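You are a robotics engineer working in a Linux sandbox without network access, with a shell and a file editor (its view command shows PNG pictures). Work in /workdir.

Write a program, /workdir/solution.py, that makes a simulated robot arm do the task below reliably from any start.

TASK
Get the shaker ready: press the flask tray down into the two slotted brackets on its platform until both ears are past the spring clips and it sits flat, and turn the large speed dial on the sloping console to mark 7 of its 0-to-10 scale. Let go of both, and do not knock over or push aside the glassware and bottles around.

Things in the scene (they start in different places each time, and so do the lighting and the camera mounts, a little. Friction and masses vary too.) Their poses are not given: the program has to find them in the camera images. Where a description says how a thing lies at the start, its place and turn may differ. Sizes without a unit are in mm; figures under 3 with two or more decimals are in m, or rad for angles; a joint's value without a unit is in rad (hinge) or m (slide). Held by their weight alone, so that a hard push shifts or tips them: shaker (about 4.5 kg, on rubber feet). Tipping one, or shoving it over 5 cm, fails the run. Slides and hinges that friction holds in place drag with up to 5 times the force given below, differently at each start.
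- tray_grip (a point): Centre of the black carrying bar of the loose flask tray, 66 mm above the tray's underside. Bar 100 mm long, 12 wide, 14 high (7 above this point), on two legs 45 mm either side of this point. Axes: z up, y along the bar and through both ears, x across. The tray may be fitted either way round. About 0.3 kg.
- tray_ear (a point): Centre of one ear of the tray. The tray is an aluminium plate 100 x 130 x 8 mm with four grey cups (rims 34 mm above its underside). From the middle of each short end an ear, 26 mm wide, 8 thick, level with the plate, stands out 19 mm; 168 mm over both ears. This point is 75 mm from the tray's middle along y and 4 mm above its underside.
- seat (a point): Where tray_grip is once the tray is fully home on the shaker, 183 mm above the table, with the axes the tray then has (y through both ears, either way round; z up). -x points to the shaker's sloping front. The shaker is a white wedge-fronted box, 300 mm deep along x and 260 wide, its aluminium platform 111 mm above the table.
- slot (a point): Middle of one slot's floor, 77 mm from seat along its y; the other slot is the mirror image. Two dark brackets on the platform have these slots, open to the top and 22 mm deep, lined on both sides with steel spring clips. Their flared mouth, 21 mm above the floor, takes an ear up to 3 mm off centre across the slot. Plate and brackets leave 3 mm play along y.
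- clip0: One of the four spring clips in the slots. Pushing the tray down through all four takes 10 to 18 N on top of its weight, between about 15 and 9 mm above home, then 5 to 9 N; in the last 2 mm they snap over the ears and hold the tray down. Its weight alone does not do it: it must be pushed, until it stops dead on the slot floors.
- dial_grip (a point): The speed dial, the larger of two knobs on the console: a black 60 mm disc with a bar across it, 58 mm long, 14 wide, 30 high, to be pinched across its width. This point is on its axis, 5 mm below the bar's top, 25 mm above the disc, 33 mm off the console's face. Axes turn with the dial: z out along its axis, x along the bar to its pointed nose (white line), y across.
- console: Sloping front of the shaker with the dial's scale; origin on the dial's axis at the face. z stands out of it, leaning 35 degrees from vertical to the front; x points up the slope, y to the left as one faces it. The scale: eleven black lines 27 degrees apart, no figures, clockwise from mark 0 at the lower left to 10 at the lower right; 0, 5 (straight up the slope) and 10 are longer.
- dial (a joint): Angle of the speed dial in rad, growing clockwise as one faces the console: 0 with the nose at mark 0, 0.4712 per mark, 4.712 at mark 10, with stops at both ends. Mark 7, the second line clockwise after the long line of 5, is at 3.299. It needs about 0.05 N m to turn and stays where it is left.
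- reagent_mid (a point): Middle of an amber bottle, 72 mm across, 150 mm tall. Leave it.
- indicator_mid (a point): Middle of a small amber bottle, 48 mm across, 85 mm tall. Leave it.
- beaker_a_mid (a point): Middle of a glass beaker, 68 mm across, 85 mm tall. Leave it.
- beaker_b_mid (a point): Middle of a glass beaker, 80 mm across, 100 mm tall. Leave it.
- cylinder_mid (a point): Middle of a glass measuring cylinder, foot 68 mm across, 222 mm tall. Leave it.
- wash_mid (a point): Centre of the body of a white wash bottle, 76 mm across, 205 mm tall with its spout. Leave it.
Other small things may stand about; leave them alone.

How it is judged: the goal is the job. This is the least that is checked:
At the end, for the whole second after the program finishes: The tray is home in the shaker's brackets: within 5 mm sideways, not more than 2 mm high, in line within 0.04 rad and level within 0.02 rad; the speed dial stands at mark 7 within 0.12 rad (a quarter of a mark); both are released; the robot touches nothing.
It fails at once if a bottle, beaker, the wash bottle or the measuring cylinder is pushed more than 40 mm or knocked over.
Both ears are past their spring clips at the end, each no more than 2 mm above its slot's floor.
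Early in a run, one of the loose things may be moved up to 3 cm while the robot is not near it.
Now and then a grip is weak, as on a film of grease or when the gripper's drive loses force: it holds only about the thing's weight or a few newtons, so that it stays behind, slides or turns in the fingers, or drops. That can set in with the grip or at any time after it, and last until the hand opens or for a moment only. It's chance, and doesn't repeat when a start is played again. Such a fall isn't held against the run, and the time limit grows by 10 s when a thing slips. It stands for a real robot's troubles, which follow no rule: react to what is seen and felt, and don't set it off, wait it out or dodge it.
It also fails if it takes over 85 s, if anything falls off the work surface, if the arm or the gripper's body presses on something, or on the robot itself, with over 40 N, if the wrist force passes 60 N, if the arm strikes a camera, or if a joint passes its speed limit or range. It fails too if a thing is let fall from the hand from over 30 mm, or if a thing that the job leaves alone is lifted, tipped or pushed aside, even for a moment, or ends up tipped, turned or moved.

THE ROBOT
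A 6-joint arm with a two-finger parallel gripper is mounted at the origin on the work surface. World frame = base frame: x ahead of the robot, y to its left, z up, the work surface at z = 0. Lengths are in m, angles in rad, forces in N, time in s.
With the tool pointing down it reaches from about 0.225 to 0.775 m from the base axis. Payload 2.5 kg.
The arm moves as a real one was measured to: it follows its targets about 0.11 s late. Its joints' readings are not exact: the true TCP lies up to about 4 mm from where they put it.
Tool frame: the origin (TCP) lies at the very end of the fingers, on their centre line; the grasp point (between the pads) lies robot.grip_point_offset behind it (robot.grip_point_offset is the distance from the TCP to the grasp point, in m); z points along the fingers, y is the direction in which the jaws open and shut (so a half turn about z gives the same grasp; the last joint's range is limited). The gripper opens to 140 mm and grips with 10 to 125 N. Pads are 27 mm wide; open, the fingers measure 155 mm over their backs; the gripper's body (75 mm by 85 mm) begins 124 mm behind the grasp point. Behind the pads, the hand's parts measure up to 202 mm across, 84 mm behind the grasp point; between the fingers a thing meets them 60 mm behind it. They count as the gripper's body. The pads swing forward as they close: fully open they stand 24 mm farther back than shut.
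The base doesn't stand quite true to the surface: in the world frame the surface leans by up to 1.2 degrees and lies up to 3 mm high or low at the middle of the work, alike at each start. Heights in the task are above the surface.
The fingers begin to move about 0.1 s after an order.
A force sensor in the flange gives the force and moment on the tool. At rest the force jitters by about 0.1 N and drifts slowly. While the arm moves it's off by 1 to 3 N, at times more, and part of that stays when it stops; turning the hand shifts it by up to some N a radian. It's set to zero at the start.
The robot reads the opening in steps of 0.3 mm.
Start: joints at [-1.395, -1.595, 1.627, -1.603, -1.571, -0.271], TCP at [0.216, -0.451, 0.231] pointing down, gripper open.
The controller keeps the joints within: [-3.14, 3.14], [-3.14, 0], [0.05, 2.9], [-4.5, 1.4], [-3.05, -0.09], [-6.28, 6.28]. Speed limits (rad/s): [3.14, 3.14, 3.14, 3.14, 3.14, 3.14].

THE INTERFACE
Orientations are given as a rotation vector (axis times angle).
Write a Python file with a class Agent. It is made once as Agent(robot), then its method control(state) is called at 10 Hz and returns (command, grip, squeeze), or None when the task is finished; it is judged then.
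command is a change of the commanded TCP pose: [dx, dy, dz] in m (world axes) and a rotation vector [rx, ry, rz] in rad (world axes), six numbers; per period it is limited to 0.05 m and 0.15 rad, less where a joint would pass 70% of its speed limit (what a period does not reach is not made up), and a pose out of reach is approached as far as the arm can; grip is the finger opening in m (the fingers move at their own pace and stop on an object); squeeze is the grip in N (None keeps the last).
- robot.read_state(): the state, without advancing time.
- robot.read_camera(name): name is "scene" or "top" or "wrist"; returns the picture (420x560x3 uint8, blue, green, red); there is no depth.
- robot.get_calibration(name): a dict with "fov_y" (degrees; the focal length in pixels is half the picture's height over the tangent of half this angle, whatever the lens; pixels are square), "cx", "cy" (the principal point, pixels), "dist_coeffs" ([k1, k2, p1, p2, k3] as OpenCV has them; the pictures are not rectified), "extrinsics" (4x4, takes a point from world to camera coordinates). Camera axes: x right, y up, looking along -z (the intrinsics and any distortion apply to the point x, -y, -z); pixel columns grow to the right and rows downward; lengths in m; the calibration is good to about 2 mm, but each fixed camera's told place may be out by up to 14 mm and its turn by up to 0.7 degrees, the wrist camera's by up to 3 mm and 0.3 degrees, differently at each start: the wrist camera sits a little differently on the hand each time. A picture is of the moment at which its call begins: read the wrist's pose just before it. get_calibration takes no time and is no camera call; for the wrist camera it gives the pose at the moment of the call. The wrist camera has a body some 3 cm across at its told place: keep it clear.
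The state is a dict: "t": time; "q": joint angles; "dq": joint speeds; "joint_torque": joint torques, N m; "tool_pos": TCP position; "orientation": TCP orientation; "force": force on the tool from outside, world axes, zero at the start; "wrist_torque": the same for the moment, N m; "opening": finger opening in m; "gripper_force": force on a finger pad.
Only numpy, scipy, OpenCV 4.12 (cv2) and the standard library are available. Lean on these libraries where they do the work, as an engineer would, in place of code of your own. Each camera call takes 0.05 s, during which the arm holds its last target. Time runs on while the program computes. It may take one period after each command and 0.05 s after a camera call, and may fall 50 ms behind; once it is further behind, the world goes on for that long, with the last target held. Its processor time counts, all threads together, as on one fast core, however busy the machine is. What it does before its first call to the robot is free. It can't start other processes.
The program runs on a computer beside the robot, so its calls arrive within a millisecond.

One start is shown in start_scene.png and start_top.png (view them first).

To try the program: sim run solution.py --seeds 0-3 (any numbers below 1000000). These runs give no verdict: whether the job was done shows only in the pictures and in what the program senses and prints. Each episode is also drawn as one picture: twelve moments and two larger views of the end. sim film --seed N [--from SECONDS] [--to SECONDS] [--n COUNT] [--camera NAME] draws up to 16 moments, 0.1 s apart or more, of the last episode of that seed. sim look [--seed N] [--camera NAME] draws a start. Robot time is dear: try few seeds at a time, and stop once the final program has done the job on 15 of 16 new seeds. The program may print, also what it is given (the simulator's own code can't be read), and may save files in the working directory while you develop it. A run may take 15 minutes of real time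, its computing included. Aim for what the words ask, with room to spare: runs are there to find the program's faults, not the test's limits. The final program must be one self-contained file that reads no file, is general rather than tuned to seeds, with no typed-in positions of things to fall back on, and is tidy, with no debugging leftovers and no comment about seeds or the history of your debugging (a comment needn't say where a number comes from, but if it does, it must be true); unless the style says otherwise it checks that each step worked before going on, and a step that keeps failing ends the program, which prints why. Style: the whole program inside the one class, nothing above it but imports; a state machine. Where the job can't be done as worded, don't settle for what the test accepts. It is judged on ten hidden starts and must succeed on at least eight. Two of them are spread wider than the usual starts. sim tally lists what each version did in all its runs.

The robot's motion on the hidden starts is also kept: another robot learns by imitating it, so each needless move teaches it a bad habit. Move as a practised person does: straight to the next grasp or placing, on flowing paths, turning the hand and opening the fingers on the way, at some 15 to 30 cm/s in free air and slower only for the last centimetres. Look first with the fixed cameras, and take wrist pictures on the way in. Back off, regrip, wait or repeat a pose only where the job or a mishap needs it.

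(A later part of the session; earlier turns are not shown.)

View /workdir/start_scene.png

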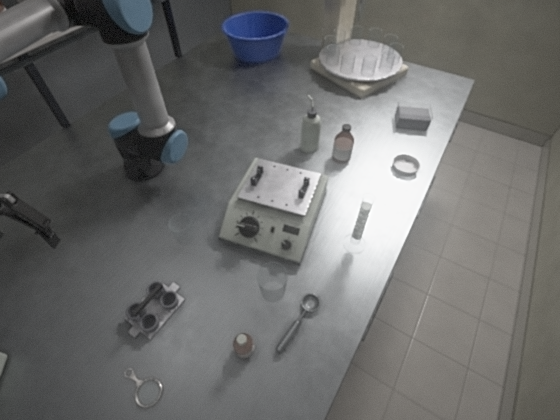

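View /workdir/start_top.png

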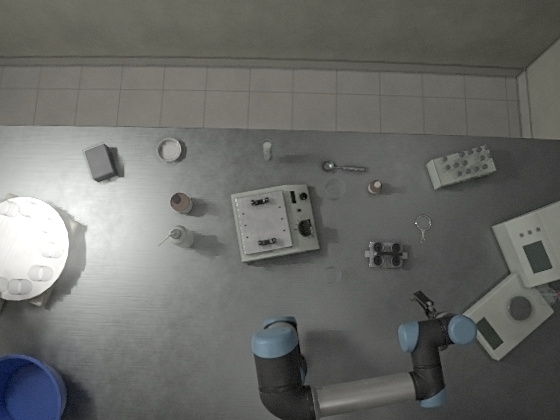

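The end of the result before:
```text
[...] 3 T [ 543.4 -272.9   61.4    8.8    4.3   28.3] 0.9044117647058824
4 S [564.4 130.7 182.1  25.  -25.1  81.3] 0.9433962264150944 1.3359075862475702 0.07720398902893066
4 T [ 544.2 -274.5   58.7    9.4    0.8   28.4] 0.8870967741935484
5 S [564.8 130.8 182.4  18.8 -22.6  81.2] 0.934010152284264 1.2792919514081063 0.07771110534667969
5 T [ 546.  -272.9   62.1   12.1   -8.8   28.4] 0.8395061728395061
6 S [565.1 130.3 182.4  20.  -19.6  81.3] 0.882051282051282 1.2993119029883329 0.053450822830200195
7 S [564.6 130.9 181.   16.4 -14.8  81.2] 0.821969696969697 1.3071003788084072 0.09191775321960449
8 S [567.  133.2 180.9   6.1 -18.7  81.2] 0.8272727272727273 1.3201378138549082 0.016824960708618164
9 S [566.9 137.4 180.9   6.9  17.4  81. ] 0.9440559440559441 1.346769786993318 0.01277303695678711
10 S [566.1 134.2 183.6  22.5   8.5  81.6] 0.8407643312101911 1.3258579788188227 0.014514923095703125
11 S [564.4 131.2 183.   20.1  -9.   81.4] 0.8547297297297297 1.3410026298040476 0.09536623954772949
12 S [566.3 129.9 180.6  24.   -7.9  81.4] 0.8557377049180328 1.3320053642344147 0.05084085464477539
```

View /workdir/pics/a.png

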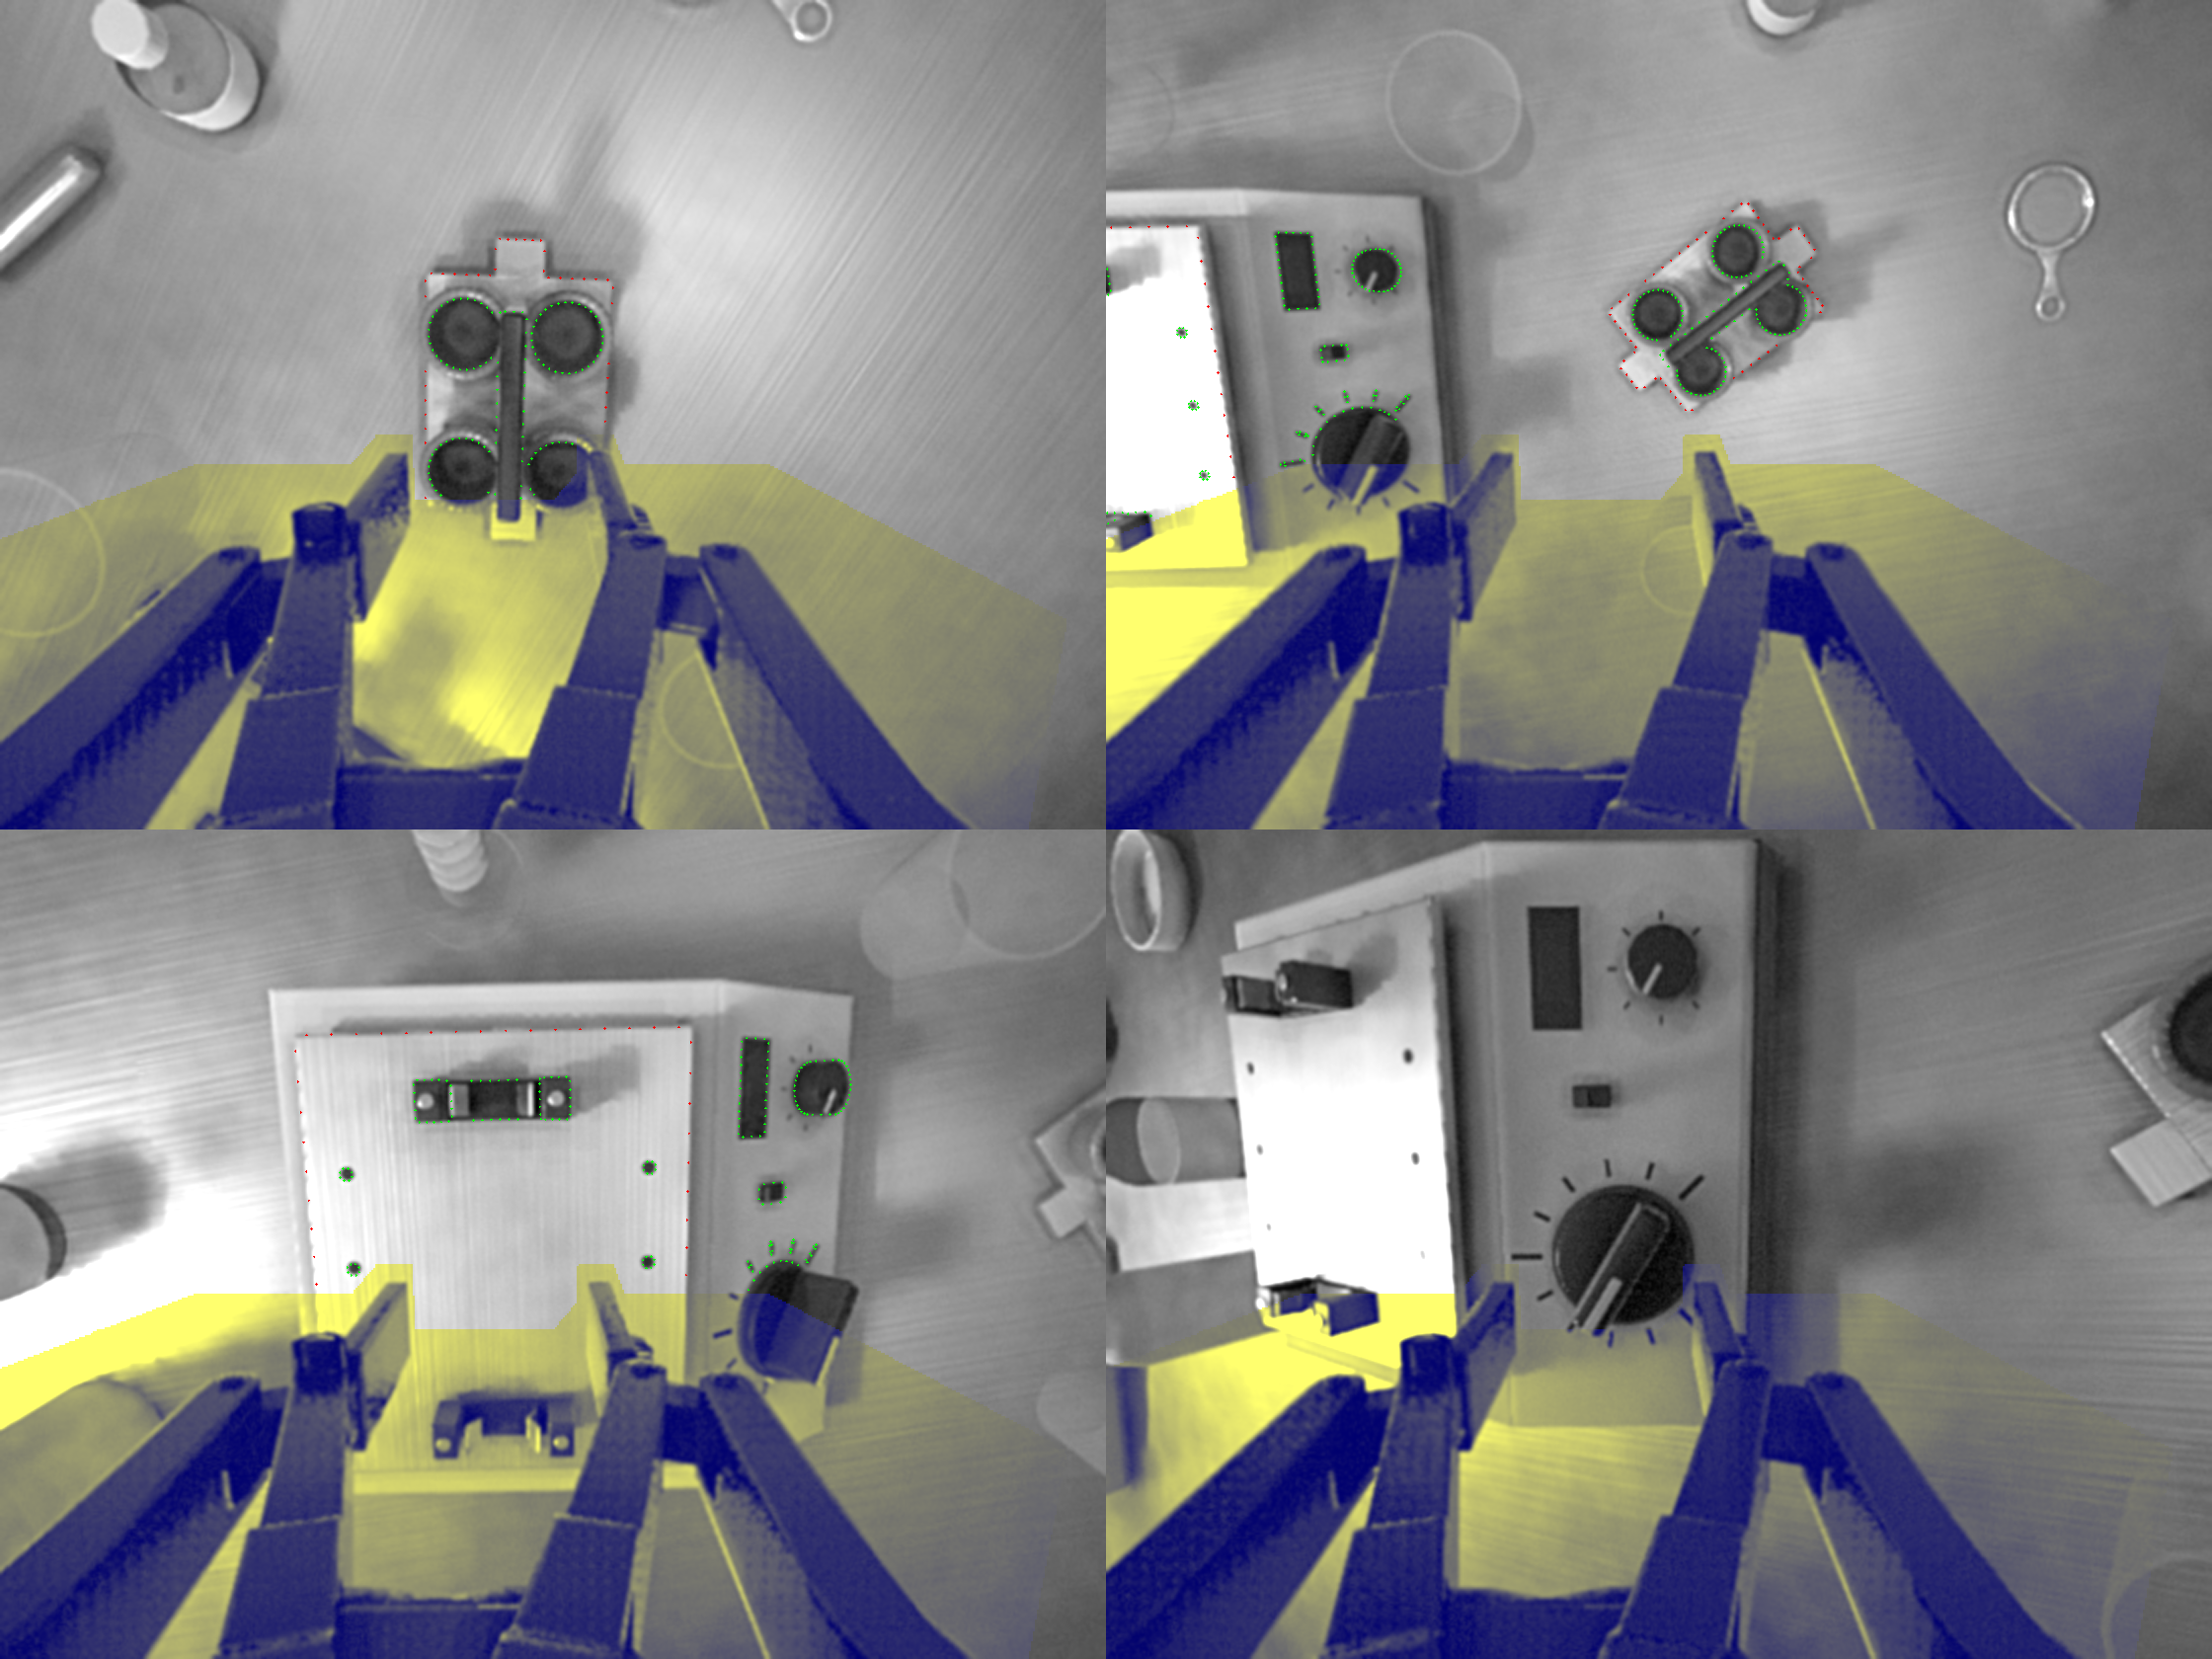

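```bash
cd /workdir; python3 - <<'E'
s=open('dev/vision.py').read()
s=s.replace('self._box((-20, 20), (side * (gap - 2), side * (gap + 42)), (tip - 52,))','self._box((-14, 14), (side * gap, side * (gap + 34)), (tip - 60,))').replace('self._box((-25, 25), (side * 4, side * 85), (-140,))','self._box((-19, 19), (side * 10, side * 65), (-140,))').replace('(-135, -150)','(-143, -150)').replace('self._box((-40, 40), (-45, 45),','self._box((-38, 20), (-43, 43),')
open('dev/vision.py','w').write(s)
E
cat > dev/ctl.py <<'E'
    """Seats the flask tray in the shaker's brackets, then turns the speed dial to mark 7.

    A state machine: each state is a generator that yields one command per period, checks
    its own result and returns the next state. Poses are 4x4 matrices in the world frame.
    """

    # The things (m, rad)
    GRIP_HEIGHT = 0.066         # tray_grip above the tray's underside
    SEAT_HEIGHT = 0.183
    BAR_WIDTH = 0.012
    CARRY_HEIGHT = 0.31         # of tray_grip: the tray clears the tallest glassware
    MARK = 0.4712
    DIAL_GOAL = 7 * MARK
    DIAL_TOP = 0.038            # top of the dial's bar, off the console's face
    DIAL_WIDTH = 0.014

    # The hand (m, s, N)
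    PERIOD = 0.1
    SPEED = 0.28
    ACCELERATION = 0.7
    BRAKING = 0.35
    TURN_LENGTH = 0.2           # a turn of 1 rad takes as long as a move of this length
    OPEN = 0.045
    TRAY_SQUEEZE = 80
    DIAL_SQUEEZE = 40
    PRESS_FORCE = 32
    TRIES = 4

    # Vision. Shades of model parts: metal has edges of either contrast, vague parts have none.
    METAL, VAGUE, DARK = 0.125, 0.875, 1.0
    SUPPORT = 0.6               # share of the dark outlines that must lie on edges
    # How far a fit may be expected to shift and turn a guess, along and about its axes
    UPRIGHT = (0.01, 0.01, 0.0001, 0.0001, 0.0001, 0.1)
    RESTING = (0.005, 0.005, 0.003, 0.008, 0.008, 0.03)
    HELD = (0.001, 0.003, 0.003, 0.01, 0.002, 0.005)
    LOOSE = (0.01, 0.01, 0.02, 0.2, 0.2, 0.1)
    MOUNTED = (0.003, 0.003, 0.002, 0.003, 0.003, 0.004)

    def __init__(self, robot):
        cv2.setNumThreads(1)
        self.robot = robot
        self.console = self._pose((-0.150, 0.045, -0.1217), (0, -np.radians(35), 0))   # from seat
        self.tray_model = self._model_tray()
        self.shaker_model = self._model_shaker()
        self.down = self._pose(rotvec=(np.pi, 0, 0))
        self.mount = np.eye(4)      # corrects the wrist camera's told place on the hand
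        self.tray = self.seat = self.dial = None
        self.held = None            # the tray in the tool frame
        self.seen = {"tray": -np.inf, "shaker": -np.inf, "dial": -np.inf}
        self.failures = {}
        self.grip, self.squeeze = self.OPEN, self.TRAY_SQUEEZE
        self.now = robot.read_state()
        self.target = self._hand()
        self.speed = 0.0
        self.state = self._look()

    def control(self, state):
        self.now = state
        while self.state is not None:
            try:
                return next(self.state), self.grip, self.squeeze
            except StopIteration as ended:
                self.state = ended.value() if ended.value else None
        return None

    # ----------------------------------------------------------------- states

    def _retry(self, trouble, state):
        """The state to go on with after a failed step, or None if it has failed too often."""
        self.failures[trouble] = self.failures.get(trouble, 0) + 1
        if self.failures[trouble] >= self.TRIES:
            print(f"Giving up: {trouble}, {self.TRIES} times.")
            return None
        print(f"{self.now['t']:.1f} s: {trouble}; trying again.")
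        return state

    def _look(self):
        """Find shaker and tray with the fixed cameras, and true the wrist camera on the pads."""
        for name in ("top", "scene"):
            picture = self._picture(name)
            if self.seat is None:
                self.seat = self._survey(picture, self.shaker_model, self.SEAT_HEIGHT, 360)
            if self.tray is None:
                self.tray = self._survey(picture, self.tray_model, self.GRIP_HEIGHT, 180)
            if self.seat is not None and self.tray is not None:
                self._true_wrist_camera()
                return self._reach_tray
        yield from self._wait(0.3)
        return self._retry("the fixed cameras don't show both shaker and tray", self._look)

    def _reach_tray(self):
        """Swoop onto the tray's bar, steering by wrist pictures."""
        self.grip = self.OPEN
        grasp = self._choose_grasp()
        start = self.target

        def route():
            goal = self.tray @ grasp
            return [start, self._back(goal, 0.17), self._back(goal, 0.08), goal]

        for remaining, command in self._follow(route, self._see_tray):
            if remaining < 0.06 and not self._fresh("tray"):
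                return self._retry("the tray is not under the hand", self._find_tray)
            yield command
        return self._grip_tray

    def _grip_tray(self):
        yield from self._close(self.TRAY_SQUEEZE)
        if not self._holds(self.BAR_WIDTH):
            return self._retry("the fingers missed the tray's bar", self._find_tray)
        self.held = np.linalg.inv(self._hand()) @ self.tray
        return self._carry_tray

    def _carry_tray(self):
        """Lift the tray over the glassware and bring its ears just above the slots."""
        start = self.target
        way_round = self._choose_way_round(self._yaw(start))[1]
        self.way_round = way_round if (self.held[0, 1] > 0) else way_round @ self._spin(np.pi)
        rise = max(self.CARRY_HEIGHT - (start @ self.held)[2, 3], 0)

        def route():
            home = self._home()
            up = self._raised(start, rise)
            over = self._raised(home, self.CARRY_HEIGHT - self.SEAT_HEIGHT)
            return [start, self._raised(start, 0.3 * rise), up, over,
                    self._back(home, 0.07), self._back(home, 0.035)]

        for _, command in self._follow(route, self._see_carried, end_speed=0.04):
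            if not self._holds(self.BAR_WIDTH):
                return self._retry("the tray slipped out of the fingers", self._find_tray)
            yield command
        if not (self._fresh("tray") and self._fresh("shaker")):
            return self._retry("ears and slots are not in view", self._carry_tray)
        return self._press_tray

    def _press_tray(self):
        """Push the ears through the clips until the tray stops dead."""
        self._see_carried()
        home = self._home()
        up = self.seat[:3, 2]
        height = (self.target - home)[:3, 3] @ up
        free = self.now["force"]
        while height > -0.006:
            push = (self.now["force"] - free) @ up
            if push > self.PRESS_FORCE:
                break
            height -= self.PERIOD * np.interp(height, (0.002, 0.008, 0.022, 0.03), (0.006, 0.02, 0.02, 0.04))
            yield self._go(self._pose(height * up) @ home)
        self.speed = 0.0
        return self._release_tray

    def _release_tray(self):
        yield from self._open()
        picture = self._picture("wrist")
        self._see_tray(picture)
        self._see_shaker(picture)
        if not self._tray_is_home():
            return self._retry("the tray is not home", self._find_tray)
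        return self._reach_dial

    def _find_tray(self):
        yield from self._open()
        return None

    def _reach_dial(self):
        """Arc over to the dial and come in along its axis, the camera on the side of its nose."""
        start = self.target

        def route():
            goal = self._dial_grasp(self.dial)
            return [start, self._back(start, 0.11), self._back(goal, 0.17), self._back(goal, 0.05), goal]

        for remaining, command in self._follow(route, self._see_shaker):
            if remaining < 0.05 and not self._fresh("dial"):
                return self._retry("the dial is not in view", self._reach_dial)
            yield command
        return self._turn_dial

    def _turn_dial(self):
        yield from self._close(self.DIAL_SQUEEZE)
        start = self.target
        turn = self.DIAL_GOAL - self.dial
        way = [start @ self._spin(angle) for angle in np.linspace(0, turn, 4)]
        for _, command in self._follow(lambda: way, self._see_shaker):
            yield command
        yield from self._wait(0.2)
        return self._release_dial

    def _release_dial(self):
        yield from self._open()
        self._see_shaker()
        print('dial', self.dial - self.DIAL_GOAL)
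        return self._withdraw

    def _withdraw(self):
        way = [self.target, self._back(self.target, 0.07)]
        for _, command in self._follow(lambda: way):
            yield command
        self._see_shaker()
        print('dial', self.dial - self.DIAL_GOAL)
        return None

    # ------------------------------------------------------- goals and checks

    def _choose_way_round(self, yaw):
        """How to fit the tray so that the hand turns least from this yaw to the dial.

        Returns that turning, and the seat's spin for a tray whose y is the hand's x."""
        at_dial = self._yaw(self._dial_grasp(2 * self.MARK if self.dial is None else self.dial))
        options = []
        for spin in (0, np.pi):
            at_seat = self._yaw(self.seat) + spin + np.pi / 2
            options.append((np.hypot(self._wrap(at_seat - yaw), 1.5 * self._wrap(at_dial - at_seat)), spin))
        turning, spin = min(options)
        return turning, self._spin(spin)

    def _choose_grasp(self):
        """The hand's pose on the tray: of the two ways round, the one with less turning in all."""
        def turning(grasp):
            yaw = self._yaw(self.tray @ grasp)
            return np.hypot(1.3 * self._wrap(yaw - self._yaw(self.target)), self._choose_way_round(yaw)[0])

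        return min((self._pose((0, 0, -self.robot.grip_point_offset), (0, 0, spin)) @ self.down
                    for spin in (-np.pi / 2, np.pi / 2)), key=turning)

    def _home(self):
        """The hand's pose with the tray that it holds fully seated."""
        return self.seat @ self.way_round @ np.linalg.inv(self.held)

    def _dial_grasp(self, angle):
        on_bar = self._pose((0, 0, self.DIAL_TOP - 0.02), (0, 0, 5 * self.MARK - angle))
        return self.seat @ self.console @ on_bar @ self.down

    def _holds(self, width):
        return abs(self.now["opening"] - width) < 0.004

    def _fresh(self, thing):
        return self.now["t"] - self.seen[thing] < 0.8

    def _tray_is_home(self):
        shift, turn = self._offset(self.seat @ self.way_round, self.tray)
        print('home', shift * 1000, turn)
        return True

    # ------------------------------------------------------------- sightings

    def _survey(self, picture, model, height, turn):
        """Look for a thing standing upright anywhere within the arm's reach."""
        guesses = [self._pose((0.5, 0, height), (0, 0, angle))
                   for angle in np.radians(np.arange(0, turn, 12))]
        return self._locate(picture, model, guesses, 0.55, self.UPRIGHT)

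    def _true_wrist_camera(self):
        picture = self._picture("wrist")
        picture.clear[:] = 1
        hand, support = self._fit(picture, self._model_hand(self.now["opening"]), picture.hand,
                                  self.MOUNTED, (10, 5, 2.5))
        if support > self.SUPPORT:
            self.mount = np.linalg.inv(picture.hand) @ hand @ self._pose((0.0025, 0, 0.001))

    def _see_tray(self, picture=None):
        picture = picture or self._picture("wrist")
        tray = self._track(picture, self.tray_model, self.tray, self.RESTING)
        if tray is not None:
            self.tray, self.seen["tray"] = tray, self.now["t"]

    def _see_carried(self):
        picture = self._picture("wrist")
        self.tray = picture.hand @ self.held
        tray, support = self._fit(picture, self.tray_model, self.tray, self.HELD)
        if support > self.SUPPORT:
            self.tray, self.seen["tray"] = tray, self.now["t"]
            self.held = np.linalg.inv(picture.hand) @ tray
        self._see_shaker(picture)

    def _see_shaker(self, picture=None):
        picture = self._without(picture or self._picture("wrist"), self.tray_model, self.tray)
        seat = self._track(picture, self.shaker_model, self.seat, self.RESTING)
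        if seat is None:
            return
        self.seat, self.seen["shaker"] = seat, self.now["t"]
        dial = self._read_dial(picture)
        if dial is not None:
            self.dial, self.seen["dial"] = dial, self.now["t"]

    # ----------------------------------------------------------------- motion

    def _hand(self):
        return self._pose(self.now["tool_pos"], self.now["orientation"])

    def _go(self, pose):
        """The command that takes the target to this pose."""
        turn = Rotation.from_matrix(pose[:3, :3] @ self.target[:3, :3].T).as_rotvec()
        command = np.r_[pose[:3, 3] - self.target[:3, 3], turn]
        self.target = pose
        return command

    def _wait(self, seconds):
        self.speed = 0.0
        for _ in range(round(seconds / self.PERIOD)):
            yield np.zeros(6)

    def _close(self, squeeze):
        """Shut the fingers until they stand still."""
        self.grip, self.squeeze = 0.0, squeeze
        yield from self._wait(0.2)
        for _ in range(15):
            before = self.now["opening"]
            yield np.zeros(6)
            if before - self.now["opening"] < 0.0005:
                break

    def _open(self):
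        """Open the fingers until they are well clear of a bar."""
        self.grip = self.OPEN
        for _ in range(15):
            if self.now["opening"] > 0.03:
                break
            yield from self._wait(self.PERIOD)

    def _follow(self, route, look=None, end_speed=0.0):
        """Fly a spline through the corners of route(), which look() may shift on the way.

        Yields the distance that remains and the command."""
        corners = self._coordinates(route())
        degree = min(2, len(corners) - 1)
        knots = np.pad(np.linspace(0, 1, len(corners) - degree + 1), degree, mode="edge")
        progress, remaining, periods = 0.0, np.inf, 0
        while True:
            periods += 1
            if look and periods % 3 == 0 and remaining > 0.015:
                look()
            shift = self._coordinates(route()) - corners
            lag = np.linalg.norm(shift, axis=1).max()
            allowed = np.clip(0.1 * remaining, 0.004, 0.015)
            corners += shift * allowed / max(lag, allowed)
            spline = BSpline(knots, corners, degree)
            ahead = np.linspace(progress, 1, 100)
            distance = np.r_[0, np.cumsum(np.linalg.norm(np.diff(spline(ahead), axis=0), axis=1))]
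            slowing = self.BRAKING * self.PERIOD / 2
            self.speed = min(self.SPEED, self.speed + self.ACCELERATION * self.PERIOD,
                             np.sqrt((end_speed + slowing) ** 2 + 2 * self.BRAKING * distance[-1]) - slowing)
            step = max(self.speed, 0.02) * self.PERIOD
            progress = np.interp(step, distance, ahead)
            remaining = max(distance[-1] - step, 0)
            yield remaining, self._go(self._from_coordinates(spline(progress)))
            if remaining == 0 and lag <= allowed:
                self.speed = end_speed
                return

    def _coordinates(self, poses):
        """Hand poses as rows of position, lean from straight down and unwrapped yaw, all as lengths."""
        rows = []
        for pose in poses:
            axis = np.cross((0, 0, -1), pose[:3, 2])
            lean = axis / np.sinc(np.arccos(min(-pose[2, 2], 1)) / np.pi)
            rows.append([*pose[:3, 3], *lean[:2], self._yaw(self._pose(rotvec=-lean) @ pose)])
        rows = np.array(rows)
        rows[:, 5] = np.unwrap(rows[:, 5])
        rows[:, 3:] *= self.TURN_LENGTH
        return rows

    def _from_coordinates(self, row):
        lean_x, lean_y, yaw = row[3:] / self.TURN_LENGTH
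        return self._pose(row[:3], (lean_x, lean_y, 0)) @ self._spin(yaw) @ self.down

    def _back(self, hand, distance):
        return hand @ self._pose((0, 0, -distance))

    def _raised(self, pose, height):
        return self._pose((0, 0, height)) @ pose

    @staticmethod
    def _yaw(pose):
        return np.arctan2(pose[1, 0], pose[0, 0])

    @staticmethod
    def _wrap(angle):
        return (angle + np.pi) % (2 * np.pi) - np.pi

E
cat dev/head.py dev/ctl.py dev/vision.py > solution.py
cat > dev/logtail.py <<'E'


import pickle, hashlib, time
np.set_printoptions(precision=3, suppress=True, linewidth=160)
Base = Agent
class Spy:
    def __init__(s, r): s.r=r; s.pics=[]; s.grip_point_offset=r.grip_point_offset
    def read_state(s): s.st=s.r.read_state(); return s.st
    def get_calibration(s,n): s.c=s.r.get_calibration(n); return s.c
    def read_camera(s,n):
        im=s.r.read_camera(n); s.pics.append((n,im,s.c,s.st,len(s.log))); return im
class Agent(Base):
    def __init__(s, robot):
        r=Spy(robot); r.log=s.log=[]; Base.__init__(s,r)
    def control(s, st):
        t=time.process_time()
        try: out=Base.control(s,st)
        except Exception:
            import traceback; print(traceback.format_exc()); out=None
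        if out is not None and 'inject' in globals(): out=inject(s,st,out)
        s.log.append(dict(st=st,name=s.state.__name__ if s.state else 'end',target=s.target,tray=s.tray,seat=s.seat,held=s.held,dial=s.dial,seen=dict(s.seen),mount=s.mount,cpu=time.process_time()-t))
        if len(s.log)==1:
            h=hashlib.md5(np.asarray(s.robot.pics[0][2]['extrinsics']).tobytes()).hexdigest()[:6]
            print('id',h); s.f=open(f'data/log_{h}.pkl','wb')
        pickle.dump((s.log[-1],s.robot.pics),s.f); s.f.flush(); s.robot.pics=[]
        return out
E
cat > dev/run.sh <<'E'
#!/bin/bash
# usage: run.sh seeds [extra.py]
cd /workdir; cat solution.py dev/logtail.py $2 > dev/logged.py
sim run dev/logged.py --seeds $1 | tee /tmp/out.txt | grep -v '^    id\|printed:' | sed 's/(forces smoothed.*limit)//'
awk '/^seed [0-9]+:/{s=$2; sub(":","",s)} /^    id /{system("mv data/log_"$2".pkl data/L"s".pkl")}' /tmp/out.txt
E
chmod +x dev/run.sh
cat >> dev/off.py <<'E'
def log(n):
    f=open(f'data/L{n}.pkl','rb');L=[];P=[]
    try:
        while 1: a,b=pickle.load(f);L.append(a);P+=b
    except EOFError: return L,P
E
cat > dev/show.py <<'E'
from off import *
import sys
np.set_printoptions(precision=1,linewidth=250)
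L,P=log(sys.argv[1]);t0,t1=map(float,sys.argv[2:4]);pi={p[4] for p in P};only=len(sys.argv)>4
F=lambda v,k=1:' '.join(f'{x:.{k}f}' for x in v)
for i,l in enumerate(L):
    s=l['st']
    if not t0<=s['t']<=t1: continue
    if not only:print('%.2f %s'%(s['t'],l['name'][1:]),'p',F(s['tool_pos']*1e3),'e',F((l['target'][:3,3]-s['tool_pos'])*1e3),'F',F(s['force']),'o %.1f %.0f q6 %.2f'%(s['opening']*1e3,s['gripper_force'],s['q'][5]))
    elif i in pi:
        print('%.2f %s cpu %.2f z %.0f'%(s['t'],l['name'][1:],l['cpu'],s['tool_pos'][2]*1e3),*( ['T',F(vec(l['tray'])) if 'carry' not in l['name'] and 'press' not in l['name'] else F(vec(l['held']))] if l['seen']['tray']>=s['t'] else []),*(['S',F(vec(l['seat']))] if l['seen']['shaker']>=s['t'] else []),'D %.3f'%l['dial'] if l['seen']['dial']>=s['t'] else '')
E
dev/run.sh 0; python3 dev/show.py 0 0 99 p;  python3 dev/show.py 0 0 99
```

```text
seed 0: ran (18.08 s, 0.33 s of it while the program computed)
  peaks : {'wrist_N': 32.19, 'joint_speed': 0.44}
    home [ 0.437  1.462 38.436] [-0.003  0.004  0.002]
    dial -0.005386986556314977
    dial -0.011287761081562042
seed 0 drawn, picture: /workdir/pics/film_14_0.png
1 run
0.00 reach_tray cpu 0.37 z 231 
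0.63 reach_tray cpu 0.04 z 231 
0.98 reach_tray cpu 0.01 z 228 T 536.2 -284.7 64.6 8.5 -1.9 27.7 
1.33 reach_tray cpu 0.01 z 222 T 536.4 -285.1 64.2 14.6 -2.2 27.8 
1.68 reach_tray cpu 0.01 z 213 T 536.9 -285.3 63.5 18.7 -1.7 28.0 
2.03 reach_tray cpu 0.01 z 197 T 537.6 -285.2 61.8 23.2 0.3 28.0 
2.38 reach_tray cpu 0.01 z 139 T 537.3 -285.6 61.1 20.3 -1.6 28.0 
2.73 reach_tray cpu 0.02 z 76 T 537.3 -285.9 61.4 20.7 -0.3 27.9 
3.68 carry_tray cpu 0.02 z 51 T 0.4 -0.6 -19.2 -0.4 -0.7 -89.9 
4.03 carry_tray cpu 0.02 z 112 T 0.0 -0.9 -18.9 0.4 -1.2 -89.9 
4.38 carry_tray cpu 0.03 z 196 T 0.7 -0.6 -19.7 -0.3 -1.4 -90.0 
4.73 carry_tray cpu 0.02 z 258 T 0.6 -0.4 -19.6 -2.4 -1.5 -90.1 
5.08 carry_tray cpu 0.02 z 280 T 0.5 -0.4 -19.8 -5.4 -1.8 -90.1 
5.43 carry_tray cpu 0.02 z 288 T 0.6 -0.4 -20.1 -3.5 -2.0 -90.0 
5.78 carry_tray cpu 0.03 z 290 T 0.8 -0.5 -20.0 0.2 -1.9 -90.0 S 568.5 132.3 182.0 2.0 -0.5 80.4 D 1.365
6.13 carry_tray cpu 0.03 z 289 T 1.0 -0.5 -19.4 10.9 -2.1 -89.8 S 568.8 132.0 180.5 8.2 -2.2 80.9 
6.48 carry_tray cpu 0.03 z 286 T 1.3 -0.3 -19.7 13.2 -1.9 -89.8 S 569.8 131.9 178.6 17.6 -6.0 81.1 
6.83 carry_tray cpu 0.03 z 278 T 1.5 -0.2 -20.1 16.3 -1.8 -89.9 S 570.6 131.6 178.7 26.2 -4.2 81.3 D 1.293
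7.18 carry_tray cpu 0.03 z 250 T 1.6 -0.2 -20.1 18.9 -1.8 -90.0 S 570.8 130.6 179.7 29.6 -7.9 81.3 D 1.296
7.63 press_tray cpu 0.02 z 198 T 1.8 -0.1 -19.3 27.0 -1.8 -90.1 S 570.4 130.8 179.4 26.5 -6.2 81.2 D 1.292
10.28 reach_dial cpu 0.05 z 157 S 570.1 131.1 178.6 20.7 -2.1 81.2 D 1.266
10.53 reach_dial cpu 0.02 z 165 S 569.8 131.1 178.7 17.8 -0.5 81.2 D 1.281
10.88 reach_dial cpu 0.02 z 219 S 569.6 131.1 179.1 18.1 0.4 81.0 D 1.308
11.23 reach_dial cpu 0.02 z 244 S 569.2 130.8 179.8 17.4 -2.9 80.9 D 1.348
11.58 reach_dial cpu 0.02 z 234 S 568.9 131.1 178.7 20.0 -10.5 81.4 D 1.324
11.93 reach_dial cpu 0.02 z 204 S 568.7 131.6 179.2 20.6 -3.6 81.2 D 1.345
12.28 reach_dial cpu 0.02 z 142 S 569.1 131.8 179.2 25.4 0.9 81.1 D 1.337
13.53 turn_dial cpu 0.02 z 74 S 569.4 132.1 178.7 26.9 3.5 81.1 D 1.377
13.88 turn_dial cpu 0.02 z 74 S 569.0 132.3 178.4 26.2 4.9 81.1 D 1.673
14.23 turn_dial cpu 0.02 z 74 S 568.5 132.5 178.3 26.7 6.7 81.2 D 2.093
14.58 turn_dial cpu 0.02 z 74 S 568.1 132.4 178.6 27.2 4.6 81.2 D 2.510
14.93 turn_dial cpu 0.02 z 74 S 567.7 132.5 179.0 27.8 3.3 81.3 D 2.910
15.98 withdraw cpu 0.02 z 74 S 567.1 132.8 179.5 28.8 2.8 81.4 D 3.293
16.73 nd cpu 0.02 z 129 S 566.8 132.6 180.1 29.9 -2.0 81.4 D 3.287
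0.00 reach_tray p 216.0 -450.9 231.2 e 6.3 3.2 -0.3 F 0.0 0.0 0.0 o 140.0 0 q6 -0.27
0.53 reach_tray p 217.3 -450.3 231.1 e 17.4 8.9 -0.8 F -0.9 0.1 -0.6 o 140.0 0 q6 -0.27
0.63 reach_tray p 223.6 -447.1 230.8 e 29.8 15.3 -1.4 F -1.3 -0.1 -0.9 o 117.6 0 q6 -0.25
0.78 reach_tray p 237.7 -440.0 230.2 e 40.7 20.9 -2.1 F -3.1 0.0 -0.0 o 80.0 0 q6 -0.22
0.88 reach_tray p 255.0 -431.4 229.3 e 48.3 25.0 -2.8 F -2.4 -1.3 -0.6 o 55.3 0 q6 -0.19
0.98 reach_tray p 278.4 -419.5 228.0 e 48.7 25.9 -3.7 F -1.1 -0.5 -1.2 o 45.1 0 q6 -0.14
1.13 reach_tray p 306.2 -405.0 226.2 e 45.7 24.2 -4.1 F -1.3 0.2 -0.5 o 45.1 0 q6 -0.08
1.23 reach_tray p 327.5 -393.9 224.3 e 49.2 25.9 -4.6 F -0.9 -0.2 -0.7 o 45.1 0 q6 -0.03
1.33 reach_tray p 351.8 -381.3 222.1 e 50.3 25.9 -5.6 F -1.9 0.3 -0.4 o 45.1 0 q6 0.02
1.48 reach_tray p 379.9 -366.7 219.3 e 46.8 23.9 -6.0 F -2.1 -0.4 0.3 o 45.1 0 q6 0.08
1.58 reach_tray p 402.1 -355.8 216.6 e 49.3 25.7 -7.4 F -0.4 0.9 0.3 o 45.1 0 q6 0.13
1.68 reach_tray p 426.5 -343.3 213.3 e 50.2 25.8 -9.5 F -1.3 0.0 -0.3 o 45.1 0 q6 0.18
1.83 reach_tray p 454.6 -328.8 208.5 e 46.3 23.7 -11.2 F -2.2 -0.3 0.1 o 45.1 0 q6 0.23
1.93 reach_tray p 476.7 -318.0 203.8 e 47.6 24.9 -16.1 F 0.4 0.2 0.7 o 45.1 0 q6 0.27
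2.03 reach_tray p 500.6 -305.8 197.0 e 39.4 20.6 -31.3 F 0.5 0.8 0.4 o 45.1 0 q6 0.32
2.18 reach_tray p 526.0 -292.8 184.2 e 13.5 7.6 -46.1 F -2.1 0.2 2.0 o 45.1 0 q6 0.36
2.28 reach_tray p 537.3 -287.2 164.6 e 1.6 2.0 -50.6 F 1.9 2.4 1.5 o 45.1 0 q6 0.38
2.38 reach_tray p 539.3 -285.5 138.8 e -1.4 -0.1 -46.2 F -0.9 0.0 -1.2 o 45.1 0 q6 0.38
2.53 reach_tray p 538.8 -285.4 111.5 e -1.3 -0.2 -36.0 F -2.3 0.0 2.1 o 45.1 0 q6 0.38
2.63 reach_tray p 538.2 -285.7 93.4 e -0.9 0.1 -31.4 F -0.4 -0.1 -0.2 o 45.1 0 q6 0.38
2.73 reach_tray p 537.6 -285.7 76.4 e -0.5 -0.2 -24.2 F -0.0 0.5 -1.8 o 45.1 0 q6 0.38
2.88 reach_tray p 537.2 -285.7 61.0 e -0.2 -0.2 -15.4 F -0.2 -0.4 0.6 o 45.1 0 q6 0.38
2.98 reach_tray p 537.1 -285.8 52.8 e -0.2 -0.1 -10.1 F -0.4 0.1 -0.0 o 45.1 0 q6 0.38
3.08 grip_tray p 536.9 -285.8 46.4 e 0.0 -0.1 -3.7 F 0.6 0.8 -0.6 o 45.1 0 q6 0.38
3.18 grip_tray p 536.8 -285.8 43.3 e 0.1 -0.1 -0.6 F -0.3 -0.4 -0.9 o 45.1 0 q6 0.38
3.28 grip_tray p 536.9 -285.8 42.7 e 0.1 -0.0 -0.0 F -0.5 -0.1 0.1 o 22.7 0 q6 0.38
3.38 grip_tray p 537.1 -286.1 43.0 e -0.2 0.2 -0.3 F -0.8 -0.5 3.1 o 8.5 80 q6 0.38
3.48 carry_tray p 537.1 -286.1 43.0 e -0.2 0.2 6.7 F -0.7 -0.4 3.5 o 8.5 80 q6 0.38
3.58 carry_tray p 536.7 -285.7 43.8 e 0.2 -0.2 19.8 F -0.7 -0.1 -4.0 o 8.5 79 q6 0.38
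3.68 carry_tray p 536.6 -285.6 50.6 e 0.4 -0.3 34.0 F -0.6 0.4 -4.1 o 8.5 79 q6 0.38
3.83 carry_tray p 536.6 -285.6 66.4 e 0.3 -0.3 46.3 F -0.3 -0.2 -4.7 o 8.5 79 q6 0.38
3.93 carry_tray p 536.7 -285.7 85.5 e 0.3 -0.2 55.1 F -1.8 1.0 -5.5 o 8.5 79 q6 0.38
4.03 carry_tray p 537.0 -285.9 112.0 e -0.1 0.1 56.6 F -1.4 0.6 -2.5 o 8.5 79 q6 0.38
4.18 carry_tray p 537.0 -285.9 143.8 e -0.0 0.0 52.8 F -0.6 -0.8 -5.8 o 8.5 79 q6 0.38
4.28 carry_tray p 537.0 -285.9 168.3 e 0.2 3.0 55.7 F -0.6 0.2 -3.8 o 8.5 79 q6 0.38
4.38 carry_tray p 537.2 -285.5 195.9 e 1.1 14.9 49.2 F -2.4 0.5 -3.4 o 8.5 79 q6 0.38
4.53 carry_tray p 537.5 -280.8 225.9 e 2.4 26.8 33.1 F -0.2 -0.3 -5.1 o 8.5 79 q6 0.42
4.63 carry_tray p 538.6 -269.7 243.3 e 3.0 33.7 25.1 F 0.5 -0.4 -2.7 o 8.5 79 q6 0.49
4.73 carry_tray p 540.1 -253.9 257.6 e 3.2 36.4 17.7 F 1.0 -1.3 -1.6 o 8.5 79 q6 0.60
4.88 carry_tray p 541.9 -233.7 268.9 e 3.2 35.0 11.4 F 1.2 -2.4 -2.8 o 8.5 79 q6 0.73
4.98 carry_tray p 543.4 -217.3 274.6 e 3.5 37.7 9.3 F 2.5 -1.6 -1.9 o 8.5 79 q6 0.84
5.08 carry_tray p 545.2 -198.8 279.7 e 3.5 38.1 6.9 F 1.6 -1.0 -3.9 o 8.5 79 q6 0.97
5.23 carry_tray p 547.1 -177.3 284.0 e 3.3 35.7 4.5 F 2.7 -3.6 -3.2 o 8.5 79 q6 1.12
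5.33 carry_tray p 548.7 -160.5 286.2 e 3.5 38.1 3.6 F 2.2 -1.9 -3.4 o 8.5 79 q6 1.23
5.43 carry_tray p 550.5 -141.7 288.1 e 3.5 38.4 2.3 F 2.8 -2.7 -3.2 o 8.5 79 q6 1.36
5.58 carry_tray p 552.5 -120.0 289.6 e 3.3 35.9 1.1 F 2.3 -4.1 -2.3 o 8.5 79 q6 1.51
5.68 carry_tray p 554.1 -103.2 290.1 e 3.5 38.2 0.6 F 4.0 -3.0 -1.9 o 8.5 79 q6 1.63
5.78 carry_tray p 555.8 -84.3 290.4 e -0.3 37.8 -0.5 F 4.2 -5.1 -1.9 o 8.5 79 q6 1.76
5.93 carry_tray p 557.0 -62.7 290.3 e -0.0 35.3 -0.8 F 5.4 -4.8 -2.0 o 8.5 79 q6 1.92
6.03 carry_tray p 556.2 -46.3 289.7 e 2.2 38.1 -0.8 F 4.1 -4.8 -2.6 o 8.5 79 q6 2.03
6.13 carry_tray p 557.1 -27.5 289.3 e 2.9 38.4 -1.8 F 2.9 -5.8 -2.8 o 8.5 79 q6 2.17
6.28 carry_tray p 558.6 -5.8 288.5 e 3.0 35.9 -2.2 F 2.2 -7.0 -2.6 o 8.5 79 q6 2.32
6.38 carry_tray p 560.1 11.0 287.3 e 3.0 38.3 -2.5 F 3.8 -7.1 -2.5 o 8.5 79 q6 2.44
6.48 carry_tray p 561.7 29.8 286.0 e 3.9 38.4 -4.9 F 2.8 -7.4 -2.7 o 8.5 79 q6 2.57
6.63 carry_tray p 563.5 51.6 284.0 e 3.7 35.7 -5.7 F 3.0 -8.3 -2.5 o 8.5 79 q6 2.72
6.73 carry_tray p 565.5 68.3 281.1 e 3.3 38.1 -6.8 F 3.5 -9.0 -2.6 o 8.5 79 q6 2.84
6.83 carry_tray p 567.3 87.0 277.9 e 4.2 36.2 -10.5 F 3.8 -8.8 -2.5 o 8.5 79 q6 2.97
6.98 carry_tray p 569.2 108.2 273.0 e 3.7 23.2 -21.8 F 2.3 -9.4 -1.9 o 8.5 79 q6 3.12
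7.08 carry_tray p 571.5 121.5 265.5 e 1.9 9.9 -33.4 F 3.3 -7.7 -1.0 o 8.5 79 q6 3.21
7.18 carry_tray p 572.9 129.6 250.5 e 1.0 0.7 -33.1 F 2.4 -6.8 -1.6 o 8.5 79 q6 3.27
7.33 carry_tray p 573.4 131.1 230.3 e 0.3 -0.8 -25.0 F 2.4 -9.0 -2.1 o 8.5 79 q6 3.28
7.43 carry_tray p 573.8 130.5 217.7 e -0.5 -0.1 -21.1 F 2.7 -8.9 -3.1 o 8.5 79 q6 3.28
7.53 carry_tray p 573.5 130.3 205.8 e -0.3 0.1 -11.3 F 3.1 -8.0 -3.2 o 8.5 79 q6 3.28
7.63 press_tray p 573.1 130.4 197.7 e -1.1 0.2 -7.2 F 2.4 -8.5 -4.0 o 8.5 79 q6 3.28
7.78 press_tray p 572.8 130.5 193.7 e -0.9 0.1 -7.2 F 3.2 -7.8 -3.1 o 8.5 79 q6 3.28
7.88 press_tray p 572.0 130.6 190.2 e -0.3 0.1 -6.8 F 2.6 -8.7 -2.0 o 8.5 79 q6 3.28
7.98 press_tray p 571.8 130.6 186.5 e -0.0 0.0 -5.4 F 2.1 -9.2 -2.9 o 8.5 79 q6 3.28
8.08 press_tray p 571.7 130.6 183.4 e -0.0 0.0 -4.3 F 3.0 -8.2 -2.7 o 8.5 79 q6 3.28
8.18 press_tray p 571.6 130.7 180.9 e 0.0 0.0 -3.9 F 2.6 -8.7 -2.7 o 8.5 79 q6 3.28
8.28 press_tray p 571.5 130.7 178.9 e 0.0 0.0 -3.8 F 2.3 -8.5 -2.2 o 8.5 79 q6 3.28
8.38 press_tray p 571.6 130.9 177.0 e -0.0 -0.1 -3.9 F 2.0 -7.7 -0.9 o 8.5 79 q6 3.28
8.48 press_tray p 571.6 130.8 175.1 e -0.2 -0.1 -4.0 F 2.7 -8.2 1.0 o 8.5 79 q6 3.28
8.58 press_tray p 571.7 131.0 173.3 e -0.3 -0.2 -4.2 F 2.7 -6.6 2.4 o 8.5 80 q6 3.28
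8.68 press_tray p 571.5 130.9 171.2 e -0.2 -0.2 -4.1 F 2.7 -7.7 0.8 o 8.5 80 q6 3.28
8.78 press_tray p 571.5 131.0 169.3 e -0.2 -0.2 -4.0 F 3.7 -7.3 2.4 o 8.5 80 q6 3.28
8.88 press_tray p 571.4 131.0 167.2 e -0.1 -0.2 -3.2 F 2.6 -7.1 -0.7 o 8.5 79 q6 3.28
8.98 press_tray p 571.3 131.0 165.4 e -0.1 -0.2 -2.5 F 2.2 -7.9 0.2 o 8.5 79 q6 3.28
9.08 press_tray p 571.3 131.0 164.0 e -0.0 -0.2 -1.9 F 2.4 -8.3 -3.7 o 8.5 79 q6 3.28
9.18 press_tray p 571.0 131.0 162.7 e 0.2 -0.2 -1.2 F 0.9 -7.4 -0.2 o 8.5 79 q6 3.28
9.28 press_tray p 571.1 131.0 162.2 e 0.1 -0.3 -1.3 F 0.2 -7.3 3.2 o 8.5 80 q6 3.28
9.38 press_tray p 571.2 131.1 161.8 e -0.0 -0.3 -1.5 F 0.1 -6.9 5.0 o 8.5 80 q6 3.28
9.48 press_tray p 571.3 131.1 161.5 e -0.2 -0.3 -1.7 F -0.4 -7.3 7.3 o 8.5 80 q6 3.28
9.58 press_tray p 571.4 131.1 161.1 e -0.3 -0.3 -2.0 F -1.0 -7.4 9.5 o 8.5 80 q6 3.28
9.68 press_tray p 571.5 131.1 160.5 e -0.3 -0.3 -1.9 F -1.0 -7.6 8.8 o 8.5 80 q6 3.28
9.78 press_tray p 571.6 131.1 160.2 e -0.5 -0.3 -2.2 F -1.4 -7.7 11.5 o 8.5 81 q6 3.28
9.88 press_tray p 571.8 131.1 159.9 e -0.7 -0.3 -2.6 F -2.4 -7.5 17.0 o 8.5 81 q6 3.28
9.98 press_tray p 571.9 131.1 159.8 e -0.9 -0.3 -3.1 F -3.9 -7.3 23.1 o 8.5 82 q6 3.28
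10.08 release_tray p 572.1 131.1 159.7 e -1.0 -0.3 -3.0 F -4.9 -7.0 28.8 o 8.5 83 q6 3.28
10.18 release_tray p 572.2 131.2 159.6 e -1.1 -0.3 -2.9 F -5.5 -7.3 31.9 o 8.5 83 q6 3.28
10.28 reach_dial p 571.1 130.9 157.2 e 0.3 -0.2 6.5 F 2.8 -9.4 -0.7 o 30.8 0 q6 3.28
10.43 reach_dial p 571.0 130.7 158.0 e 0.8 -1.4 19.6 F 2.9 -9.1 -1.3 o 45.1 0 q6 3.28
10.53 reach_dial p 571.2 130.4 165.0 e 0.0 -5.7 32.9 F 2.6 -9.0 -1.4 o 45.1 0 q6 3.28
10.68 reach_dial p 571.5 128.6 180.5 e -3.5 -16.7 40.5 F 3.4 -8.3 -1.3 o 45.1 0 q6 3.28
10.78 reach_dial p 570.6 123.2 198.4 e -8.6 -30.4 37.7 F 1.6 -8.4 -1.0 o 45.1 0 q6 3.28
10.88 reach_dial p 567.7 110.7 219.2 e -13.1 -39.6 24.0 F 3.0 -7.9 1.0 o 45.1 0 q6 3.26
11.03 reach_dial p 561.2 89.8 236.4 e -14.5 -41.0 8.6 F 3.1 -7.5 -0.5 o 45.1 0 q6 3.23
11.13 reach_dial p 554.5 70.7 242.1 e -16.0 -44.4 1.2 F 1.7 -9.1 0.3 o 45.1 0 q6 3.21
11.23 reach_dial p 546.8 48.7 244.1 e -16.7 -44.4 -4.9 F 1.3 -7.6 -0.3 o 45.1 0 q6 3.18
11.38 reach_dial p 537.5 23.4 242.6 e -15.6 -40.7 -8.7 F 1.8 -7.4 -0.5 o 45.1 0 q6 3.14
11.48 reach_dial p 530.1 4.2 238.8 e -16.4 -42.6 -11.4 F 1.3 -8.8 -2.9 o 45.1 0 q6 3.12
11.58 reach_dial p 522.0 -17.1 233.5 e -15.3 -42.0 -16.6 F 0.8 -8.7 -2.0 o 45.1 0 q6 3.09
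11.73 reach_dial p 513.1 -41.1 225.7 e -14.3 -36.5 -20.6 F 2.5 -8.6 -0.2 o 45.1 0 q6 3.04
11.83 reach_dial p 506.6 -58.9 216.5 e -14.7 -31.1 -30.1 F 0.3 -9.9 -2.3 o 45.1 0 q6 3.00
11.93 reach_dial p 499.3 -76.5 203.6 e -9.7 -5.7 -40.4 F 2.5 -10.9 -1.4 o 45.1 0 q6 2.96
12.08 reach_dial p 492.3 -88.0 182.8 e -0.9 20.7 -40.9 F 0.7 -10.5 -0.7 o 45.1 0 q6 2.95
12.18 reach_dial p 490.9 -81.1 163.1 e 2.2 26.6 -39.7 F 0.1 -10.4 -2.8 o 45.1 0 q6 2.97
12.28 reach_dial p 491.8 -68.0 142.5 e 2.5 24.4 -33.5 F 0.0 -9.0 -3.5 o 45.1 0 q6 3.00
12.43 reach_dial p 493.2 -53.4 121.9 e 2.0 18.5 -25.7 F -0.1 -9.2 -2.0 o 45.1 0 q6 3.02
12.53 reach_dial p 494.4 -44.2 109.2 e 1.7 16.1 -23.0 F -0.0 -7.1 -2.4 o 45.1 0 q6 3.04
12.63 reach_dial p 495.3 -35.4 96.9 e 1.4 12.2 -17.6 F -0.9 -8.5 -2.3 o 45.1 0 q6 3.05
12.73 reach_dial p 496.0 -28.5 87.0 e 1.0 8.2 -11.9 F -0.5 -9.2 -2.8 o 45.1 0 q6 3.06
12.83 reach_dial p 496.5 -23.6 80.0 e 0.6 4.0 -5.8 F -0.0 -9.2 -2.5 o 45.1 0 q6 3.07
12.93 turn_dial p 496.9 -20.8 75.9 e 0.3 1.1 -1.7 F -0.1 -9.4 -3.1 o 45.1 0 q6 3.08
13.03 turn_dial p 497.0 -19.8 74.4 e 0.1 0.1 -0.3 F 0.4 -9.6 -2.6 o 45.1 0 q6 3.08
13.13 turn_dial p 497.1 -19.7 74.2 e 0.0 0.0 -0.0 F 0.2 -9.4 -2.2 o 22.7 0 q6 3.08
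13.23 turn_dial p 497.3 -19.7 74.4 e -0.2 -0.0 -0.3 F -0.4 -9.6 2.3 o 11.9 42 q6 3.08
13.33 turn_dial p 497.3 -19.7 74.4 e -0.2 -0.0 -0.3 F -0.6 -9.6 2.2 o 11.9 42 q6 3.08
13.43 turn_dial p 497.3 -19.7 74.4 e -0.2 -0.0 -0.3 F -1.5 -9.1 2.6 o 11.9 42 q6 3.09
13.53 turn_dial p 497.3 -19.7 74.4 e -0.2 -0.0 -0.3 F -1.6 -8.5 1.5 o 11.9 42 q6 3.12
13.68 turn_dial p 497.2 -19.7 74.4 e -0.1 0.0 -0.2 F -1.7 -10.1 1.9 o 11.9 42 q6 3.20
13.78 turn_dial p 497.2 -19.7 74.4 e -0.1 0.0 -0.2 F -3.5 -10.4 2.6 o 11.9 42 q6 3.30
13.88 turn_dial p 497.1 -19.8 74.3 e 0.0 0.1 -0.2 F -6.0 -11.0 1.9 o 11.9 42 q6 3.43
14.03 turn_dial p 496.9 -19.8 74.3 e 0.2 0.1 -0.1 F -7.8 -10.7 2.9 o 11.9 42 q6 3.59
14.13 turn_dial p 496.8 -19.8 74.3 e 0.3 0.1 -0.1 F -9.4 -11.4 3.2 o 11.9 42 q6 3.71
14.23 turn_dial p 496.7 -19.8 74.2 e 0.4 0.1 -0.1 F -12.0 -11.6 4.5 o 11.9 42 q6 3.85
14.38 turn_dial p 496.6 -19.8 74.2 e 0.5 0.1 -0.1 F -13.2 -12.6 5.9 o 11.9 43 q6 4.01
14.48 turn_dial p 496.5 -19.8 74.2 e 0.6 0.1 -0.1 F -15.4 -11.1 7.7 o 11.9 43 q6 4.13
14.58 turn_dial p 496.4 -19.8 74.2 e 0.7 0.1 -0.1 F -16.4 -10.7 7.5 o 11.9 43 q6 4.27
14.73 turn_dial p 496.3 -19.7 74.2 e 0.8 0.0 -0.1 F -19.3 -10.5 10.8 o 11.9 43 q6 4.43
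14.83 turn_dial p 496.2 -19.7 74.2 e 0.9 -0.0 -0.1 F -21.3 -9.8 11.9 o 11.9 43 q6 4.55
14.93 turn_dial p 496.1 -19.6 74.3 e 1.0 -0.1 -0.1 F -21.8 -8.9 13.4 o 11.9 43 q6 4.67
15.08 turn_dial p 496.1 -19.5 74.3 e 1.0 -0.1 -0.2 F -23.6 -7.5 15.7 o 11.9 43 q6 4.79
15.18 turn_dial p 496.1 -19.5 74.3 e 1.1 -0.2 -0.2 F -23.7 -7.1 16.6 o 11.9 43 q6 4.86
15.28 turn_dial p 496.0 -19.5 74.4 e 1.1 -0.2 -0.2 F -23.8 -7.1 17.2 o 11.9 43 q6 4.93
15.38 turn_dial p 496.0 -19.4 74.4 e 1.1 -0.3 -0.2 F -24.9 -7.6 17.7 o 11.9 43 q6 4.98
15.48 turn_dial p 496.0 -19.4 74.4 e 1.1 -0.3 -0.2 F -25.6 -6.5 18.7 o 11.9 43 q6 5.02
15.58 turn_dial p 496.0 -19.4 74.4 e 1.1 -0.3 -0.2 F -24.6 -7.0 18.3 o 11.9 43 q6 5.04
15.68 turn_dial p 496.0 -19.4 74.4 e 1.1 -0.3 -0.2 F -23.8 -6.5 18.4 o 11.9 43 q6 5.04
15.78 release_dial p 496.0 -19.4 74.4 e 1.1 -0.3 -0.2 F -24.0 -6.4 18.4 o 11.9 43 q6 5.04
15.88 release_dial p 496.0 -19.4 74.4 e 1.1 -0.3 -0.2 F -24.1 -6.6 18.3 o 11.9 43 q6 5.04
15.98 withdraw p 497.1 -19.7 74.3 e -0.5 -3.9 5.7 F -5.9 -3.3 -0.3 o 34.2 0 q6 5.04
16.13 withdraw p 496.9 -20.4 75.3 e -1.2 -11.1 16.1 F -6.5 -3.2 -1.1 o 45.1 0 q6 5.04
16.23 withdraw p 496.4 -24.4 81.1 e -1.8 -16.7 24.2 F -6.5 -3.2 -0.9 o 45.1 0 q6 5.03
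16.33 withdraw p 495.6 -31.9 91.8 e -2.0 -16.8 24.4 F -6.5 -3.5 -0.2 o 45.1 0 q6 5.02
16.43 withdraw p 494.7 -40.7 104.6 e -1.8 -13.5 19.8 F -7.2 -5.4 0.2 o 45.1 0 q6 5.00
16.53 withdraw p 493.9 -48.3 115.4 e -1.4 -9.6 14.1 F -6.9 -3.6 0.5 o 45.1 0 q6 4.99
16.63 withdraw p 493.2 -53.8 123.6 e -0.8 -5.5 8.1 F -6.8 -3.5 -0.2 o 45.1 0 q6 4.98
16.73 nd p 492.7 -57.4 128.8 e -0.4 -1.9 2.9 F -6.5 -3.3 0.3 o 45.1 0 q6 4.98
```

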